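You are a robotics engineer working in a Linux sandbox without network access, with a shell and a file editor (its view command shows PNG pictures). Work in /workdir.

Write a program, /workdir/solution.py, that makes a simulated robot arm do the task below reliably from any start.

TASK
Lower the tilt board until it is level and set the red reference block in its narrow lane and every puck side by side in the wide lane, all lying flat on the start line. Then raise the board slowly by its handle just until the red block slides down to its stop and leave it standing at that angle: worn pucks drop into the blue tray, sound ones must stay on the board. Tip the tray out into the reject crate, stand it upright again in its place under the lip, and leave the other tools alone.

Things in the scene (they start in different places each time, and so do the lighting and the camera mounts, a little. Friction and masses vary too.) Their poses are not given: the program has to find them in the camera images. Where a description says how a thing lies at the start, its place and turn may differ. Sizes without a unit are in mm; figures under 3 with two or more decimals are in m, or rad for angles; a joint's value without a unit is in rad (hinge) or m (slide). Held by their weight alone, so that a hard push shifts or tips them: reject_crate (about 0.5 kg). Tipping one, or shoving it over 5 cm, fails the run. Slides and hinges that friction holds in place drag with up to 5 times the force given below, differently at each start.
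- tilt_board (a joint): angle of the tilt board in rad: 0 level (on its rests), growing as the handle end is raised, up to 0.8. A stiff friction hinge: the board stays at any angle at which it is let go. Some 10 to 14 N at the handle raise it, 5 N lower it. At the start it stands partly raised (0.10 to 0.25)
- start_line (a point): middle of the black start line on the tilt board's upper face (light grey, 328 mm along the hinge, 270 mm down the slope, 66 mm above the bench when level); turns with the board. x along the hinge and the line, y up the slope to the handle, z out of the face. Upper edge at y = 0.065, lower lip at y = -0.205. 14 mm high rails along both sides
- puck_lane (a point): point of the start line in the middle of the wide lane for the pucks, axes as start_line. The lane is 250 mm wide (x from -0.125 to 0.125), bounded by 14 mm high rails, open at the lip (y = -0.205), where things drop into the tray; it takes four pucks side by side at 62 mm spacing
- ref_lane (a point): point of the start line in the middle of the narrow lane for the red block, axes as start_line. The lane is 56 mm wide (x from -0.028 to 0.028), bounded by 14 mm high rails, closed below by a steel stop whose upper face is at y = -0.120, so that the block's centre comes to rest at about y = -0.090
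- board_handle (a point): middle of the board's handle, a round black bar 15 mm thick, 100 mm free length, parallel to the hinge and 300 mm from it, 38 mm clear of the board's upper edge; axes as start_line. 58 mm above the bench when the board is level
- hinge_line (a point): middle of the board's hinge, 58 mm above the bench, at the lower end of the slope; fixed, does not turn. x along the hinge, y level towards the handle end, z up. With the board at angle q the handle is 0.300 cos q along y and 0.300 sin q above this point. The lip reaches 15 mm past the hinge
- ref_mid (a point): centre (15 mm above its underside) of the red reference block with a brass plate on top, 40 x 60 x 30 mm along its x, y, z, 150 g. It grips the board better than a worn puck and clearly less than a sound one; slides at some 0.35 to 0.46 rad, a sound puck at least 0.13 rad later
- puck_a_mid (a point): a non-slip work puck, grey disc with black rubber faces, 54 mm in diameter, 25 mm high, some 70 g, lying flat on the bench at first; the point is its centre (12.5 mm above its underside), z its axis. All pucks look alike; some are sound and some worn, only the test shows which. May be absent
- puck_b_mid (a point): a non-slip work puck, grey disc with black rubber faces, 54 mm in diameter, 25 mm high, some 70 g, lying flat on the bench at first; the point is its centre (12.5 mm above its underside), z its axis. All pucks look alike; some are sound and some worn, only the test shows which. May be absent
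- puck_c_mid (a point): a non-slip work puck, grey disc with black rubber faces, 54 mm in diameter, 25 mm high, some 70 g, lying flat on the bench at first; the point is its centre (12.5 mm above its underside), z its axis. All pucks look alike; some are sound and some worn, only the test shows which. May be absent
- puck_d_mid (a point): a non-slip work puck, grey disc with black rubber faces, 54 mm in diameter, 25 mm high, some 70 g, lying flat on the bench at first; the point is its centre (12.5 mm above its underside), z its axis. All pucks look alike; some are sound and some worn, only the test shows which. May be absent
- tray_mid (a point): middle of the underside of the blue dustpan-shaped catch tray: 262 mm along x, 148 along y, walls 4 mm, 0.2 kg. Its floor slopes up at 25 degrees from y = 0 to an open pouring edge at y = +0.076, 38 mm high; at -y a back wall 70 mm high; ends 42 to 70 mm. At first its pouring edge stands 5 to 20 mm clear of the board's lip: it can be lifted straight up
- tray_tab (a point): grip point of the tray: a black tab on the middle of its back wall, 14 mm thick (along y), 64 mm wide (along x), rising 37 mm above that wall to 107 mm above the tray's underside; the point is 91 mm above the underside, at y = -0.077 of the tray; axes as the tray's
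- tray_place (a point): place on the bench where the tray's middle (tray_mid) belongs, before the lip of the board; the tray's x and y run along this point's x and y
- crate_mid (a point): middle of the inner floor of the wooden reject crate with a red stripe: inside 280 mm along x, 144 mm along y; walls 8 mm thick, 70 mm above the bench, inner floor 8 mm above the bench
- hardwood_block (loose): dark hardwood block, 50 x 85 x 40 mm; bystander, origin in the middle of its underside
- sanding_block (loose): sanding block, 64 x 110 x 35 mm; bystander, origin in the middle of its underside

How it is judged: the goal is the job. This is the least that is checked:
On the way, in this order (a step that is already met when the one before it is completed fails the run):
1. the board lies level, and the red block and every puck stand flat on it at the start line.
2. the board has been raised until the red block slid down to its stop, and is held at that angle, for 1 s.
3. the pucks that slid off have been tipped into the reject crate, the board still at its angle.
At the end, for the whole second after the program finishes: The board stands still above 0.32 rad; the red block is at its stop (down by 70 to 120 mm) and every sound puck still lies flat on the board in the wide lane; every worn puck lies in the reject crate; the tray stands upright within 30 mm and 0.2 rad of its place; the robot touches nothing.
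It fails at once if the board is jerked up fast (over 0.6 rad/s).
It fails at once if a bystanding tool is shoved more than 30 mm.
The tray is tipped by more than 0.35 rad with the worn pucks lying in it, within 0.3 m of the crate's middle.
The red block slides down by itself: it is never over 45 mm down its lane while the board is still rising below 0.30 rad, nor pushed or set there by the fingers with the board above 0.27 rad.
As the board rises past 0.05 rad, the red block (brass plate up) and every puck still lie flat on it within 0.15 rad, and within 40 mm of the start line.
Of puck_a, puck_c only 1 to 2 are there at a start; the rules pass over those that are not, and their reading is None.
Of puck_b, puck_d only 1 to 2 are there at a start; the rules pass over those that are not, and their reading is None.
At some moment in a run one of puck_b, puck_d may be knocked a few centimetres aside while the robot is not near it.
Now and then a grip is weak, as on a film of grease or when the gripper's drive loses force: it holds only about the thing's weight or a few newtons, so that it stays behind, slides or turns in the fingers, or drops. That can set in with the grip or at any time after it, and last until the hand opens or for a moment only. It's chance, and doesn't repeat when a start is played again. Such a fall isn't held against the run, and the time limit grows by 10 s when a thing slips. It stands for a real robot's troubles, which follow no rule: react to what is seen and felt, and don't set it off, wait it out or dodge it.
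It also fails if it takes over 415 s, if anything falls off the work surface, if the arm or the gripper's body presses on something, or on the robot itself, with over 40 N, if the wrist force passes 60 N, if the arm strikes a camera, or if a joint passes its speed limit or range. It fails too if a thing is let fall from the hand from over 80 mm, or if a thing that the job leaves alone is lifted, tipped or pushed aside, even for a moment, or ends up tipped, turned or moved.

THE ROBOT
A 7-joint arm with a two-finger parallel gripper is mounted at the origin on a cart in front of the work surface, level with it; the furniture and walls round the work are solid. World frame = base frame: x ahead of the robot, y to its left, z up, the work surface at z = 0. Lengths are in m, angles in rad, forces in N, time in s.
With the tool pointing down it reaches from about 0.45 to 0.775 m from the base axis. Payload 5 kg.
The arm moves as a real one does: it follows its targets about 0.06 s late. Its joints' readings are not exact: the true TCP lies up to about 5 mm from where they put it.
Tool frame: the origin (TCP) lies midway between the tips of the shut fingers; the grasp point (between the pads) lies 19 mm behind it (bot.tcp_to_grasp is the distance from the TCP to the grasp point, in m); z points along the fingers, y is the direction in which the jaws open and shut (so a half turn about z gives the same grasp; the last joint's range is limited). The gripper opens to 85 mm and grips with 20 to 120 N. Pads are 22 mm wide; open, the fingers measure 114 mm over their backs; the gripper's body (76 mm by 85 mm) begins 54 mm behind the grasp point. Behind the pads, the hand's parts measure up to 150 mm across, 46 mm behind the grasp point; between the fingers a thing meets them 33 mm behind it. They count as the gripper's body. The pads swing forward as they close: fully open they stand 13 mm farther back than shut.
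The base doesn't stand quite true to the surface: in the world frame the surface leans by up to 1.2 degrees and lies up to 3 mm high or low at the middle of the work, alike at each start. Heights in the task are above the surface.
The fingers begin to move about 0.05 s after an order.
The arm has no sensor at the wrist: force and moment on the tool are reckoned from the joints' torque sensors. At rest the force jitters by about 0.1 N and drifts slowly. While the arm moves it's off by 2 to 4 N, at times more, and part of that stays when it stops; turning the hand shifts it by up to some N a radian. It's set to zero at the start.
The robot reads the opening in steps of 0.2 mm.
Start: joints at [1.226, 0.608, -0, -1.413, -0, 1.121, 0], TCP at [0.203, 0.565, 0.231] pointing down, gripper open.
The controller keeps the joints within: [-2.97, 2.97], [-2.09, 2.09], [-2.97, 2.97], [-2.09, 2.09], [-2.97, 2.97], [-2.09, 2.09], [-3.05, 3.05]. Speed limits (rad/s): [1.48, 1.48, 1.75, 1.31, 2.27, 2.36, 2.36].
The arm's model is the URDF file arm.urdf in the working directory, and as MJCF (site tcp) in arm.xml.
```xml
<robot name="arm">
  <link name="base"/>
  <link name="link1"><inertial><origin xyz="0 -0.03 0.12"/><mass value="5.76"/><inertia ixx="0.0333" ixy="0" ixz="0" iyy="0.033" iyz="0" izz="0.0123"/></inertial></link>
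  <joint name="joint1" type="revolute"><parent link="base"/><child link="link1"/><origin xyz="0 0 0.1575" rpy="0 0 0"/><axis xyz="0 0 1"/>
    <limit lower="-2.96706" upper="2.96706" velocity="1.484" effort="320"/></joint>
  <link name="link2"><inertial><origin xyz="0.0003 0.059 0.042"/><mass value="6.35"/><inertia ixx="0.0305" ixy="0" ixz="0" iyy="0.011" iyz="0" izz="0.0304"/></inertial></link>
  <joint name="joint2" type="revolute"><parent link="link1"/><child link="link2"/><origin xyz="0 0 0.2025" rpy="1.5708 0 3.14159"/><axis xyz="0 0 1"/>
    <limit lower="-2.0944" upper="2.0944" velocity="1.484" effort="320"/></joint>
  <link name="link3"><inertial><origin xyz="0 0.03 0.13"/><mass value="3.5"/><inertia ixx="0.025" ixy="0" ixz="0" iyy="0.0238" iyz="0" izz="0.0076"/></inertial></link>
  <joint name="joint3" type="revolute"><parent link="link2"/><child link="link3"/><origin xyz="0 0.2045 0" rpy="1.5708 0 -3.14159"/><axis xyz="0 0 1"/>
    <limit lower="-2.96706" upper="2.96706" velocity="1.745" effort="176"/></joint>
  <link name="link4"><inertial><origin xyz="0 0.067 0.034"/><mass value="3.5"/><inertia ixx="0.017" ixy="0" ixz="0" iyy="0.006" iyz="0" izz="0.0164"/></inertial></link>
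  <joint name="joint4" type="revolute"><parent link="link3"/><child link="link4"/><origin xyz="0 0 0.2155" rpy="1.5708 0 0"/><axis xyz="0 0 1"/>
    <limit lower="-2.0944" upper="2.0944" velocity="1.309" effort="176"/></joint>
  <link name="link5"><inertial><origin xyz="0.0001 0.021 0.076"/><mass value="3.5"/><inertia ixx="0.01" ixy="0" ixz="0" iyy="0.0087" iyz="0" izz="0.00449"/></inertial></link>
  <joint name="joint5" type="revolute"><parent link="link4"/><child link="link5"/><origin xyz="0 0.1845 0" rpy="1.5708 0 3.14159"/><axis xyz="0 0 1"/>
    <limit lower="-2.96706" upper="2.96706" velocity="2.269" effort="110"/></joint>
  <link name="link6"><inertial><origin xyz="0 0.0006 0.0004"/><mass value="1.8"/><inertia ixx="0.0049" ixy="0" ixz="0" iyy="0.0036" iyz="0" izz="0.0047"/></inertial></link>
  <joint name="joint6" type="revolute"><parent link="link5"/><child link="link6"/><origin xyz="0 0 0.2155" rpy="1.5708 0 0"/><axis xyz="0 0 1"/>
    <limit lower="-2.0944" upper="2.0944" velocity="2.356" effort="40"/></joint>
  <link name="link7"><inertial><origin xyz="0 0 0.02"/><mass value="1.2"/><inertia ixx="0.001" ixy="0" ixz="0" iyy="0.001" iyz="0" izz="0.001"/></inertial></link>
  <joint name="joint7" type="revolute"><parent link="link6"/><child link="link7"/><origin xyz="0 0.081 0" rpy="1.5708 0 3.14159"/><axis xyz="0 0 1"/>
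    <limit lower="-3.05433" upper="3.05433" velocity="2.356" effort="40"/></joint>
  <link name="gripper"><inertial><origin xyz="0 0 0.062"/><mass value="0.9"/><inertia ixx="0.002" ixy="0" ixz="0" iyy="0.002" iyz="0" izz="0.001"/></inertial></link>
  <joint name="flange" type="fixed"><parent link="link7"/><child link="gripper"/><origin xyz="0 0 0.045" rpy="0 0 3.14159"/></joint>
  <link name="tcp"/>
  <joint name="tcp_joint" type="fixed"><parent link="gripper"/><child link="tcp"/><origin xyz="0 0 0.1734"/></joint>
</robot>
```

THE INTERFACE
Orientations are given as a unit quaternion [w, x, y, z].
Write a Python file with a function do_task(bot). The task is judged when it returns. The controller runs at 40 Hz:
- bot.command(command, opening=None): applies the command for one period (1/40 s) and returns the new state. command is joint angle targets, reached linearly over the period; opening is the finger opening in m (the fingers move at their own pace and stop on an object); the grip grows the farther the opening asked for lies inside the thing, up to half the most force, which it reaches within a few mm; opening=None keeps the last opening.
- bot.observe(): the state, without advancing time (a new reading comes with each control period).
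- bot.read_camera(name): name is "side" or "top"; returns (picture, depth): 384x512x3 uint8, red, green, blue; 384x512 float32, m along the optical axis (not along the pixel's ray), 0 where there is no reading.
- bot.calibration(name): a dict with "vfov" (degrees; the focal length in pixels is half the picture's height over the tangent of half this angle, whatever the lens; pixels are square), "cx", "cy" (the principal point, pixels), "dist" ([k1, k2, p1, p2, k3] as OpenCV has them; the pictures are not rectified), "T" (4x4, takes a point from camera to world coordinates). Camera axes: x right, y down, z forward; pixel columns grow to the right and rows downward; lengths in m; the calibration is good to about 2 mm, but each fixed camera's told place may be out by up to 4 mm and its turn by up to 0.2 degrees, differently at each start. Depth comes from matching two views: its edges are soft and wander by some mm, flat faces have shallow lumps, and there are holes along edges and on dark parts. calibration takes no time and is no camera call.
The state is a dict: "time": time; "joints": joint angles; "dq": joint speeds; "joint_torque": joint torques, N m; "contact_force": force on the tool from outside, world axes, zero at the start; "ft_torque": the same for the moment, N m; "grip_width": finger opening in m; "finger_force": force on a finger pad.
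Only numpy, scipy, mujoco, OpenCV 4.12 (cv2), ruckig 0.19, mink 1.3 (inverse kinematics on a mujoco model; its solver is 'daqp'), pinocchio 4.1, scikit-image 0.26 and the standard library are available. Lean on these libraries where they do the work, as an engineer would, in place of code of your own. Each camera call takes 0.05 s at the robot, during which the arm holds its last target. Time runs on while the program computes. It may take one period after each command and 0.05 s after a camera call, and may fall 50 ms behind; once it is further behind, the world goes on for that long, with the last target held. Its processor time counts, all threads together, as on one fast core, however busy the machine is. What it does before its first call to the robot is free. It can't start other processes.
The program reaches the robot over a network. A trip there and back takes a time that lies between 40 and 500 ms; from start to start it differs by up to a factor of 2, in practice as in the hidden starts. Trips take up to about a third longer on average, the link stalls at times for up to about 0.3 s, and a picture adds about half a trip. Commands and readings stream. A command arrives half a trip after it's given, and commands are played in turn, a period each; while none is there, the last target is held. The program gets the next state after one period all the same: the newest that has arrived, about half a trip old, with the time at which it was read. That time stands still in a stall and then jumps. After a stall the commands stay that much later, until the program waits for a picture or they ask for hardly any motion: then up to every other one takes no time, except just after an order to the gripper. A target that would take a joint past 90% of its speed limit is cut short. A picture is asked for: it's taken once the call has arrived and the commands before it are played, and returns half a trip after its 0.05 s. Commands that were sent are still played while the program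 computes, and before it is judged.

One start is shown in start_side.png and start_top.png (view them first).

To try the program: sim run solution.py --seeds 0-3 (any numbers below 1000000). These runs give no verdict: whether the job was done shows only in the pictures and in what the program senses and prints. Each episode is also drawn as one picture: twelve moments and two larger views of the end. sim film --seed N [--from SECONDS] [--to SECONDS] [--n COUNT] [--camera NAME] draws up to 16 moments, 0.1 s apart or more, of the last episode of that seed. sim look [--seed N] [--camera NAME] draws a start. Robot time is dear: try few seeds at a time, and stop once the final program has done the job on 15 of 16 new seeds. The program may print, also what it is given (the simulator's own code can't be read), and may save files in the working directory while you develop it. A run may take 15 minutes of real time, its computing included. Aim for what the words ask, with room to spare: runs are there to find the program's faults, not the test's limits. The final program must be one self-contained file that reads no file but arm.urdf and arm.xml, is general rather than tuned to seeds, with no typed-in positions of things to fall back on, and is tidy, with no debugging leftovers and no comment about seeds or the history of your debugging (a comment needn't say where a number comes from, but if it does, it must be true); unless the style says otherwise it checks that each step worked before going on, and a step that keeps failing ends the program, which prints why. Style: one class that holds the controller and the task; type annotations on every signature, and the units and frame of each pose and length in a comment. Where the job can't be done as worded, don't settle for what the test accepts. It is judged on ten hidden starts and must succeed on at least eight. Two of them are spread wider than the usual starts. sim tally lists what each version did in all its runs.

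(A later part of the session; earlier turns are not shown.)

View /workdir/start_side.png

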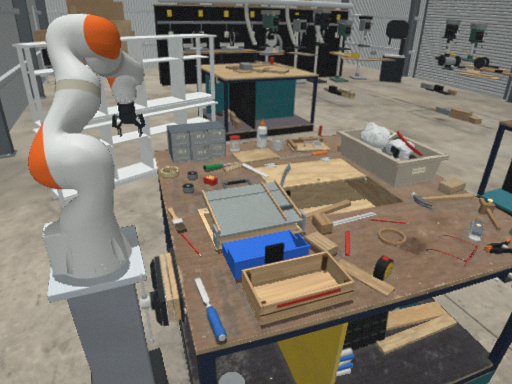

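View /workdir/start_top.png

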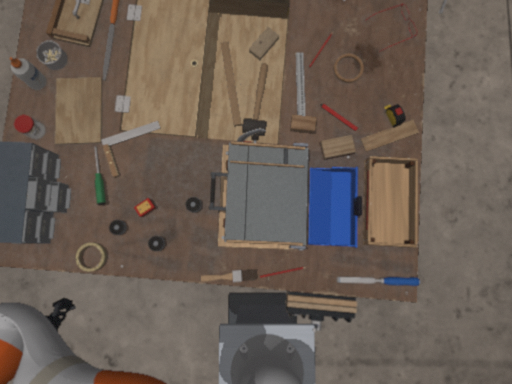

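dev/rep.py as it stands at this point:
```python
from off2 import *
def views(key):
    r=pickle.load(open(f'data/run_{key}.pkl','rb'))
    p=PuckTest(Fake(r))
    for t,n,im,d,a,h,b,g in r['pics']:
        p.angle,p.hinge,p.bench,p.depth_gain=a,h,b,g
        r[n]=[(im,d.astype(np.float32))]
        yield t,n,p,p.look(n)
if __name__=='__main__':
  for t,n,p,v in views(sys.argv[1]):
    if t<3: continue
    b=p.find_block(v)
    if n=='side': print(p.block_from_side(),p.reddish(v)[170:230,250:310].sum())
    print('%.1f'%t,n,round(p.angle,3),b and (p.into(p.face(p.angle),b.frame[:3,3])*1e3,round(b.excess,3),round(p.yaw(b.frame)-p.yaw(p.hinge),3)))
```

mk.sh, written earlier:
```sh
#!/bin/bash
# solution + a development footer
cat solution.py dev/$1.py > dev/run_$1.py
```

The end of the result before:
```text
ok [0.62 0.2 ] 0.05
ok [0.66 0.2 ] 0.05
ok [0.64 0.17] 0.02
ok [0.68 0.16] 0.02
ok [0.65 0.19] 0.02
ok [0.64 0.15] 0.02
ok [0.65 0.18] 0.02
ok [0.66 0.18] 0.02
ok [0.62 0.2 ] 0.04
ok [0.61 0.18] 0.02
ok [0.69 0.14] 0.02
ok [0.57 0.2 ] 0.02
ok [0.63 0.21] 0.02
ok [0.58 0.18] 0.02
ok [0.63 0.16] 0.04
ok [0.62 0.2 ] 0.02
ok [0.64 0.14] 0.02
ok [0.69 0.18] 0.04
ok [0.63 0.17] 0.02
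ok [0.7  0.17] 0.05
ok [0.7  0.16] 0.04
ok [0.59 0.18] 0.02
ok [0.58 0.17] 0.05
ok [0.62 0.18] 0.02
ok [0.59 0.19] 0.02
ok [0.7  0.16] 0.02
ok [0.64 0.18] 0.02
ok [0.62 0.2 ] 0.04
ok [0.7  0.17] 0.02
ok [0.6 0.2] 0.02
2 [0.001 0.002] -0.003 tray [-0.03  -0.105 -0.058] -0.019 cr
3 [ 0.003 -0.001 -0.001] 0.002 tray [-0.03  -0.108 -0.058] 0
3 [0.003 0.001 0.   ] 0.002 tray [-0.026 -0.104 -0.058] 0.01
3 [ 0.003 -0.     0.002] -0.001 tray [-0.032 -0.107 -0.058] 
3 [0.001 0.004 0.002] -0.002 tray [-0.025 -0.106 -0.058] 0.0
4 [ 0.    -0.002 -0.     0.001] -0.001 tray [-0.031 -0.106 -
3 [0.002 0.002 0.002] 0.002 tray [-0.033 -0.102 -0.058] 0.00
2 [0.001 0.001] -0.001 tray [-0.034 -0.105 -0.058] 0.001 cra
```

```bash
cd /workdir; mkdir -p data/old; mv data/log_* data/run_* data/old; dev/mk.sh log; time sim run dev/run_log.py --seeds 3-10
```

```text
seed 3: ran (219.59 s, 0.61 s of it while the program computed)
  peaks (forces smoothed over 0.04 s; joint_speed as a share of its limit): {'wrist_N': 27.41, 'joint_speed': 0.61}
  printed:
    board at 0.431 rad, red block 90 mm down its lane
    the grip feels weak (10 N)
    done
    log 4285_284 wall 628, pictures 25 in 92
seed 4: ran (340.83 s, 1.07 s of it while the program computed)
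  peaks (forces smoothed over 0.04 s; joint_speed as a share of its limit): {'wrist_N': 26.51, 'joint_speed': 0.7}
  printed:
    the grip feels weak (5 N)
    the grip did not take
    the grip did not take
    the grip did not take
    the grip did not take
    the grip did not take
    the grip did not take
    the grip did not take
    board at 0.447 rad, red block 90 mm down its lane
    done
    log 4304_342 wall 897, pictures 34 in 119
seed 5: ran (232.15 s, 0.85 s of it while the program computed)
  peaks (forces smoothed over 0.04 s; joint_speed as a share of its limit): {'wrist_N': 23.75, 'joint_speed': 0.69}
  printed:
    board at 0.454 rad, red block 89 mm down its lane
    the grip feels weak (12 N)
    done
    log 4040_345 wall 682, pictures 28 in 103
seed 6: ran (209.27 s, 0.71 s of it while the program computed)
  peaks (forces smoothed over 0.04 s; joint_speed as a share of its limit): {'wrist_N': 23.0, 'joint_speed': 0.62}
  printed:
    board at 0.440 rad, red block 89 mm down its lane
    done
    log 4127_153 wall 605, pictures 25 in 94
seed 7: ran (193.15 s, 0.57 s of it while the program computed)
  peaks (forces smoothed over 0.04 s; joint_speed as a share of its limit): {'wrist_N': 28.76, 'joint_speed': 0.6}
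  printed:
    the grip feels weak (33 N)
    board at 0.449 rad, red block 89 mm down its lane
    the grip feels weak (30 N)
    done
    log 4305_457 wall 487, pictures 25 in 91
seed 8: ran (259.77 s, 0.78 s of it while the program computed)
  peaks (forces smoothed over 0.04 s; joint_speed as a share of its limit): {'wrist_N': 25.49, 'joint_speed': 0.58}
  printed:
    the grip did not take
    board at 0.375 rad, red block 90 mm down its lane
    the grip feels weak (15 N)
    done
    log 4030_420 wall 674, pictures 23 in 73
seed 9: ran (199.52 s, 0.61 s of it while the program computed)
  peaks (forces smoothed over 0.04 s; joint_speed as a share of its limit): {'wrist_N': 30.78, 'joint_speed': 0.59}
  printed:
    board at 0.407 rad, red block 90 mm down its lane
    done
    log 4004_286 wall 518, pictures 22 in 90
seed 10: ran (180.39 s, 0.61 s of it while the program computed)
  peaks (forces smoothed over 0.04 s; joint_speed as a share of its limit): {'wrist_N': 23.84, 'joint_speed': 0.64}
  printed:
    the grip feels weak (6 N)
    board at 0.430 rad, red block 90 mm down its lane
    done
    log 4164_319 wall 577, pictures 23 in 71
seed 3 drawn, picture: /workdir/pics/film_21_3.png
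seed 4 drawn, picture: /workdir/pics/film_21_4.png
seed 5 drawn, picture: /workdir/pics/film_21_5.png
seed 6 drawn, picture: /workdir/pics/film_21_6.png
seed 7 drawn, picture: /workdir/pics/film_21_7.png
seed 8 drawn, picture: /workdir/pics/film_21_8.png
seed 9 drawn, picture: /workdir/pics/film_21_9.png
seed 10 drawn, picture: /workdir/pics/film_21_10.png
8 run

real	25m38.809s
user	0m0.062s
sys	0m0.012s
```

```bash
cd /workdir; grep -v from_side data/log_4304_342.txt | head -90; echo; grep -v from_side data/log_4030_420.txt | head -70; grep -h -E "shift|board_angle" data/log_* | grep -E "touch_board|was 0.012"
```

```text
   1.0 board_angle pk0 w85.4 ff0 0.1702 (was 0.0000)
   1.0 board_angle pk0 w85.4 ff0 0.1718 (was 0.0000)
   1.0 find_pucks pk0 w85.4 ff0 w[569.3 387.7] e2 w[426.8 495.8] e4 w[416.1 381.5] e1
  10.4 grip pk19 w12.2 ff61 True
  10.6 grip_handle pk24 w12.2 ff61 True shift [0.1 2.6 0.5]
  18.1 creep pk13 w12.2 ff62 touch
  22.8 board_angle pk0 w40.0 ff0 -0.0006 (was 0.0120)
  22.8 level_board pk26 w40.0 ff0 None shift [0.1 2.6 0.5]
  35.3 creep pk15 w0.0 ff8 touch
  42.2 creep pk19 w0.0 ff9 touch
  42.9 touch_board pk26 w0.0 ff0 None shift [5.3 2.3 0.7]
  46.7 find_block pk0 w0.0 ff0 w[478.  255.8] e-2 yaw 1.332
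  46.7 find_pucks pk0 w0.0 ff0 w[569.3 387.7] e2 w[426.8 495.7] e1 w[416.1 381.5] e1
  46.7 find_pucks pk0 w0.0 ff0 w[569.3 387.7] e2 w[426.8 495.7] e1 w[416.1 381.5] e1
  46.7 find_block pk0 w0.0 ff0 w[478.  255.8] e-2 yaw 1.332
  46.7 choose_transfer pk0 w0.0 ff0 gap 8 lean 0.15 w 0.040
  54.3 creep pk5 w62.0 ff0 free
  58.6 grip pk14 w39.1 ff59 True
  59.8 pick pk14 w38.9 ff60 True
  64.8 ease_grip pk1 w39.8 ff10 True
  68.2 place pk20 w58.0 ff0 None
  72.0 find_pucks pk0 w58.0 ff0 w[569.3 387.7] e1 w[426.8 495.7] e5 w[416.1 381.5] e1
  72.0 find_block pk0 w58.0 ff0 B[ -32.5 -138. ] e-1 yaw 1.439
  72.0 choose_transfer pk0 w58.0 ff0 gap 21 lean 0.15 w 0.060
  79.7 creep pk4 w82.0 ff0 free
  81.5 grip pk2 w52.5 ff0 False
  82.9 pick pk12 w82.0 ff0 False
  86.7 find_pucks pk0 w82.0 ff0 w[569.3 387.7] e1 w[426.8 495.7] e3 w[416.1 381.5] e0
  86.7 find_block pk0 w82.0 ff0 B[ -32.5 -138. ] e-2 yaw 1.445
  86.7 choose_transfer pk0 w82.0 ff0 gap 20 lean 0.15 w 0.060
  94.5 creep pk3 w82.0 ff0 free
  96.3 grip pk2 w52.1 ff0 False
  97.7 pick pk12 w82.0 ff0 False
 101.5 find_pucks pk0 w82.0 ff0 w[569.3 387.7] e3 w[426.8 495.8] e6 w[416.1 381.5] e1
 101.5 find_block pk0 w82.0 ff0 B[ -32.7 -138.9] e-3 yaw 1.428
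 101.5 choose_transfer pk0 w82.0 ff0 gap 21 lean 0.15 w 0.060
 109.5 creep pk5 w82.0 ff0 free
 111.5 grip pk3 w52.4 ff0 False
 112.9 pick pk7 w82.0 ff0 False
 116.8 find_pucks pk0 w82.0 ff0 w[569.3 387.7] e3 w[426.8 495.8] e5 w[416.1 381.4] e1
 116.8 find_block pk0 w82.0 ff0 B[ -32.5 -138. ] e-3 yaw 1.443
 116.8 choose_transfer pk0 w82.0 ff0 gap 21 lean 0.15 w 0.060
 124.6 creep pk3 w82.0 ff0 free
 126.4 grip pk2 w52.1 ff0 False
 127.8 pick pk4 w82.0 ff0 False
 131.7 find_pucks pk0 w82.0 ff0 w[569.3 387.7] e2 w[426.8 495.7] e5 w[416.1 381.5] e-0
 131.7 find_block pk0 w82.0 ff0 B[ -32.7 -138.9] e-2 yaw 1.428
 131.7 choose_transfer pk0 w82.0 ff0 gap 20 lean 0.15 w 0.060
 139.7 creep pk3 w82.0 ff0 free
 141.6 grip pk4 w52.1 ff0 False
 143.0 pick pk14 w82.0 ff0 False
 147.0 find_pucks pk0 w82.0 ff0 w[569.3 387.7] e3 w[426.8 495.7] e3 w[416.1 381.5] e1
 147.0 find_block pk0 w82.0 ff0 B[ -32.9 -138.7] e-3 yaw 1.400
 147.0 choose_transfer pk0 w82.0 ff0 gap 18 lean 0.15 w 0.060
 154.7 creep pk3 w82.0 ff0 free
 156.6 grip pk2 w52.4 ff0 False
 158.0 pick pk6 w82.0 ff0 False
 161.7 find_pucks pk0 w82.0 ff0 w[569.3 387.7] e1 w[426.8 495.8] e3 w[416.1 381.4] e-0
 161.7 find_block pk0 w82.0 ff0 B[ -31.  -134.4] e-2 yaw -1.225
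 161.7 choose_transfer pk0 w82.0 ff0 gap 14 lean 0.15 w 0.060
 169.5 creep pk4 w82.0 ff0 free
 171.3 grip pk2 w52.4 ff0 False
 172.7 pick pk12 w82.0 ff0 False
 176.5 find_pucks pk0 w82.0 ff0 w[569.3 387.7] e2 w[426.8 495.7] e6 w[416.1 381.5] e1
 176.5 find_block pk0 w82.0 ff0 B[ -31.8 -124.8] e-2 yaw 0.014
 176.5 choose_transfer pk0 w82.0 ff0 gap 84 lean 0.15 w 0.060
 184.1 creep pk3 w82.0 ff0 free
 186.3 grip pk24 w58.9 ff60 True
 187.5 pick pk24 w59.4 ff36 True
 191.2 ease_grip pk1 w59.8 ff9 True
 194.5 place pk16 w78.0 ff0 None
 198.3 find_pucks pk0 w78.0 ff0 w[569.3 387.8] e2 w[426.8 495.7] e4 w[416.1 381.5] e-2
 198.3 find_block pk0 w78.0 ff0 B[130.   -1.4] e-0 yaw -0.047
 198.3 choose_transfer pk0 w78.0 ff0 gap 64 lean 0.00 w 0.054
 205.7 creep pk5 w76.0 ff0 free
 207.8 grip pk13 w52.1 ff60 True
 209.0 pick pk14 w52.1 ff63 True
 213.3 ease_grip pk0 w53.6 ff7 True
 216.6 place pk15 w71.9 ff0 None
 220.2 find_pucks pk0 w71.9 ff0 B[26.1 -0.3] e2 w[426.8 495.7] e4 w[416.1 381.5] e1
 220.2 find_block pk0 w71.9 ff0 B[130.   -1.4] e2 yaw -0.052
 220.2 choose_transfer pk0 w71.9 ff0 gap 20 lean 0.00 w 0.054
 227.7 creep pk4 w76.0 ff0 free
 229.7 grip pk17 w52.1 ff60 True
 230.9 pick pk17 w52.1 ff63 True
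 235.8 ease_grip pk1 w53.6 ff7 True
 239.1 place pk10 w71.9 ff0 None
 242.5 find_pucks pk0 w71.9 ff0 B[26.1 -0.4] e4 B[-35.6  -0.1] e-1 w[416.1 381.5] e2
 242.5 find_block pk0 w71.9 ff0 B[130.1  -1.4] e0 yaw -0.045
 242.5 choose_transfer pk0 w71.9 ff0 gap 89 lean 0.00 w 0.054

   1.0 board_angle pk0 w85.4 ff0 0.1330 (was 0.0000)
   1.0 board_angle pk0 w85.4 ff0 0.1334 (was 0.0000)
   1.0 find_pucks pk0 w85.4 ff0 w[547.8 388.5] e4 w[474.4 449.6] e0 w[408.1 373.2] e-2 w[388.7 283.9] e3
  10.0 grip pk17 w12.2 ff61 True
  10.2 grip_handle pk23 w12.2 ff61 True shift [-0.2  4.2  0.6]
  17.9 creep pk13 w12.2 ff63 touch
  22.7 board_angle pk0 w40.0 ff0 -0.0051 (was 0.0120)
  22.7 level_board pk26 w40.0 ff0 None shift [-0.2  4.2  0.6]
  34.7 creep pk17 w0.0 ff7 touch
  40.5 creep pk17 w0.0 ff7 touch
  41.1 touch_board pk25 w0.0 ff0 None shift [1.3 4.3 0.7]
  44.8 find_block pk0 w0.0 ff0 w[468.  276.4] e2 yaw 0.158
  44.8 find_pucks pk0 w0.0 ff0 w[547.8 388.5] e3 w[474.4 449.7] e3 w[414.1 397.2] e-1 w[390.2 325.3] e2
  44.8 find_pucks pk0 w0.0 ff0 w[547.8 388.5] e3 w[474.4 449.7] e3 w[414.1 397.2] e-1 w[390.2 325.3] e2
  44.8 find_block pk0 w0.0 ff0 w[468.  276.4] e2 yaw 0.158
  44.8 choose_transfer pk0 w0.0 ff0 gap 19 lean 0.00 w 0.040
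  52.4 creep pk4 w62.0 ff0 free
  54.7 grip pk10 w39.1 ff59 True
  55.8 pick pk10 w39.1 ff60 True
  60.2 ease_grip pk0 w39.8 ff6 True
  63.5 place pk11 w58.0 ff0 None
  67.2 find_pucks pk0 w58.0 ff0 w[547.7 388.6] e2 w[474.4 449.6] e-0 w[414.1 397.2] e-0 w[390.2 325.3] e1
  67.2 find_block pk0 w58.0 ff0 B[ -31.9 -121.1] e-2 yaw -0.006
  67.2 choose_transfer pk0 w58.0 ff0 gap 84 lean 0.15 w 0.060
  75.0 creep pk3 w82.0 ff0 free
  77.1 grip pk20 w58.9 ff60 True
  78.3 pick pk24 w58.7 ff65 True
  81.9 ease_grip pk1 w59.8 ff10 True
  85.1 place pk17 w78.0 ff0 None
  88.7 find_pucks pk0 w78.0 ff0 w[547.8 388.6] e1 w[474.4 449.6] e-1 w[414.1 397.2] e-3 w[390.2 325.3] e0
  88.7 find_block pk0 w78.0 ff0 B[130.   -0.8] e1 yaw -0.032
  88.7 choose_transfer pk0 w78.0 ff0 gap 24 lean 0.00 w 0.054
  96.2 creep pk5 w76.0 ff0 free
  98.3 grip pk17 w52.1 ff60 True
 100.7 pick pk19 w76.0 ff0 False
 103.7 find_pucks pk0 w76.0 ff0 w[548.3 389.9] e1 w[474.4 449.6] e0 w[414.1 397.2] e-3 w[390.2 325.3] e0
 103.7 find_block pk0 w76.0 ff0 B[130.   -0.8] e-1 yaw -0.033
 103.7 choose_transfer pk0 w76.0 ff0 gap 24 lean 0.00 w 0.054
 111.3 creep pk3 w76.0 ff0 free
 113.3 grip pk20 w52.1 ff60 True
 114.6 pick pk22 w52.1 ff63 True
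 119.0 ease_grip pk1 w53.6 ff7 True
 122.2 place pk14 w71.9 ff0 None
 125.8 find_pucks pk0 w71.9 ff0 B[57.3 -0.2] e-2 w[474.4 449.7] e-1 w[414.1 397.2] e0 w[390.2 325.3] e0
 125.8 find_block pk0 w71.9 ff0 B[130.   -0.8] e-2 yaw -0.033
 125.8 choose_transfer pk0 w71.9 ff0 gap 19 lean 0.00 w 0.054
 133.5 creep pk4 w76.0 ff0 free
 135.6 grip pk17 w52.1 ff60 True
 136.8 pick pk19 w52.1 ff63 True
 141.4 ease_grip pk1 w53.6 ff7 True
 144.6 place pk16 w71.9 ff0 None
 148.0 find_pucks pk0 w71.9 ff0 B[57.3 -0.2] e-2 B[-3.8 -0.1] e1 w[414.1 397.2] e-1 w[390.2 325.3] e2
 148.0 find_block pk0 w71.9 ff0 B[130.   -0.8] e-1 yaw -0.037
 148.0 choose_transfer pk0 w71.9 ff0 gap 10 lean 0.00 w 0.054
 155.1 creep pk3 w76.0 ff0 free
 157.3 grip pk15 w52.2 ff60 True
 158.4 pick pk15 w52.1 ff63 True
 162.9 ease_grip pk0 w53.6 ff7 True
 166.2 place pk7 w71.9 ff0 None
 169.4 find_pucks pk0 w71.9 ff0 B[57.3 -0.2] e-1 B[-3.8 -0.1] e2 B[-64.7   0.4] e1 w[390.2 325.3] e0
 169.4 find_block pk0 w71.9 ff0 B[130.   -0.7] e-0 yaw -0.035
 169.4 choose_transfer pk0 w71.9 ff0 gap 53 lean 0.00 w 0.054
 176.7 creep pk3 w76.0 ff0 free
 178.8 grip pk21 w52.2 ff59 True
 180.0 pick pk24 w52.1 ff63 True
 184.1 ease_grip pk0 w53.6 ff7 True
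 187.3 place pk8 w71.9 ff0 None
 190.4 find_pucks pk0 w71.9 ff0 B[57.3 -0.2] e1 B[-3.8 -0.1] e3 B[-64.7   0.4] e0 B[-125.2    0.7] e-2
 190.4 find_block pk0 w71.9 ff0 B[130.   -0.8] e-1 yaw -0.036
 199.8 grip pk9 w12.1 ff61 True
  19.4 board_angle pk0 w40.0 ff0 0.0070 (was 0.0120)
  36.7 touch_board pk35 w0.0 ff0 None shift [-5.1  1.3  0.3]
  22.7 board_angle pk0 w40.0 ff0 -0.0051 (was 0.0120)
  41.1 touch_board pk25 w0.0 ff0 None shift [1.3 4.3 0.7]
  21.9 board_angle pk0 w40.0 ff0 -0.0047 (was 0.0120)
  40.3 touch_board pk21 w0.0 ff0 None shift [1.1 3.4 0.7]
  22.3 board_angle pk0 w40.0 ff0 0.0016 (was 0.0120)
  40.8 touch_board pk23 w0.0 ff0 None shift [-0.7  4.3  0.6]
  19.9 board_angle pk0 w40.0 ff0 0.0036 (was 0.0120)
  38.1 touch_board pk26 w0.0 ff0 None shift [-0.2  1.1  0.6]
  22.7 board_angle pk0 w40.0 ff0 -0.0101 (was 0.0120)
  41.6 touch_board pk29 w0.0 ff0 None shift [0.5 6.6 0.6]
  22.8 board_angle pk0 w40.0 ff0 -0.0006 (was 0.0120)
  42.9 touch_board pk26 w0.0 ff0 None shift [5.3 2.3 0.7]
  22.3 board_angle pk0 w40.0 ff0 -0.0027 (was 0.0120)
  40.4 touch_board pk31 w0.0 ff0 None shift [-0.9  3.2  0.6]
```

```bash
cd /workdir; python3 - <<'E'
import sys; sys.path.insert(0,'dev')
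from rep import *
out=[]
for t,n,p,v in views('4304_342'):
    if 45<t<200:
        b=p.find_block(v)
        uv=cv2.projectPoints(p.into(v.pose,b.frame[None,:3,3]),np.zeros(3),np.zeros(3),v.camera.matrix,v.camera.dist)[0][0,0].astype(int)
        sl=np.s_[uv[1]-20:uv[1]+20,uv[0]-20:uv[0]+20]
        a=v.rgb[sl][...,::-1].clip(0,255).astype(np.uint8);m=np.dstack([p.reddish(v)[sl]*255]*3).astype(np.uint8)
        out.append(cv2.resize(np.vstack([a,m]),None,fx=4,fy=4,interpolation=cv2.INTER_NEAREST))
        if 70<t<73: print(v.rgb[uv[1],uv[0]-18:uv[0]+10].round())
cv2.imwrite('/tmp/a.png',np.hstack(out))
E
```

View /tmp/a.png

```text
[[146. 150. 147.]
 [145. 148. 148.]
 [146. 149. 148.]
 [144. 147. 147.]
 [139. 143. 142.]
 [131. 105. 103.]
 [167.  62.  61.]
 [175.  63.  47.]
 [162. 113.  62.]
 [171. 155.  82.]
 [168. 158.  86.]
 [175. 163.  88.]
 [182. 168.  87.]
 [183. 170.  90.]
 [182. 169.  87.]
 [183. 169.  87.]
 [183. 169.  88.]
 [181. 168.  87.]
 [169. 157.  86.]
 [163. 152.  89.]
 [169. 155.  81.]
 [166. 121.  67.]
 [172.  69.  45.]
 [168.  65.  63.]
 [139. 112. 111.]
 [139. 142. 141.]
 [145. 149. 148.]
 [146. 150. 148.]]
```

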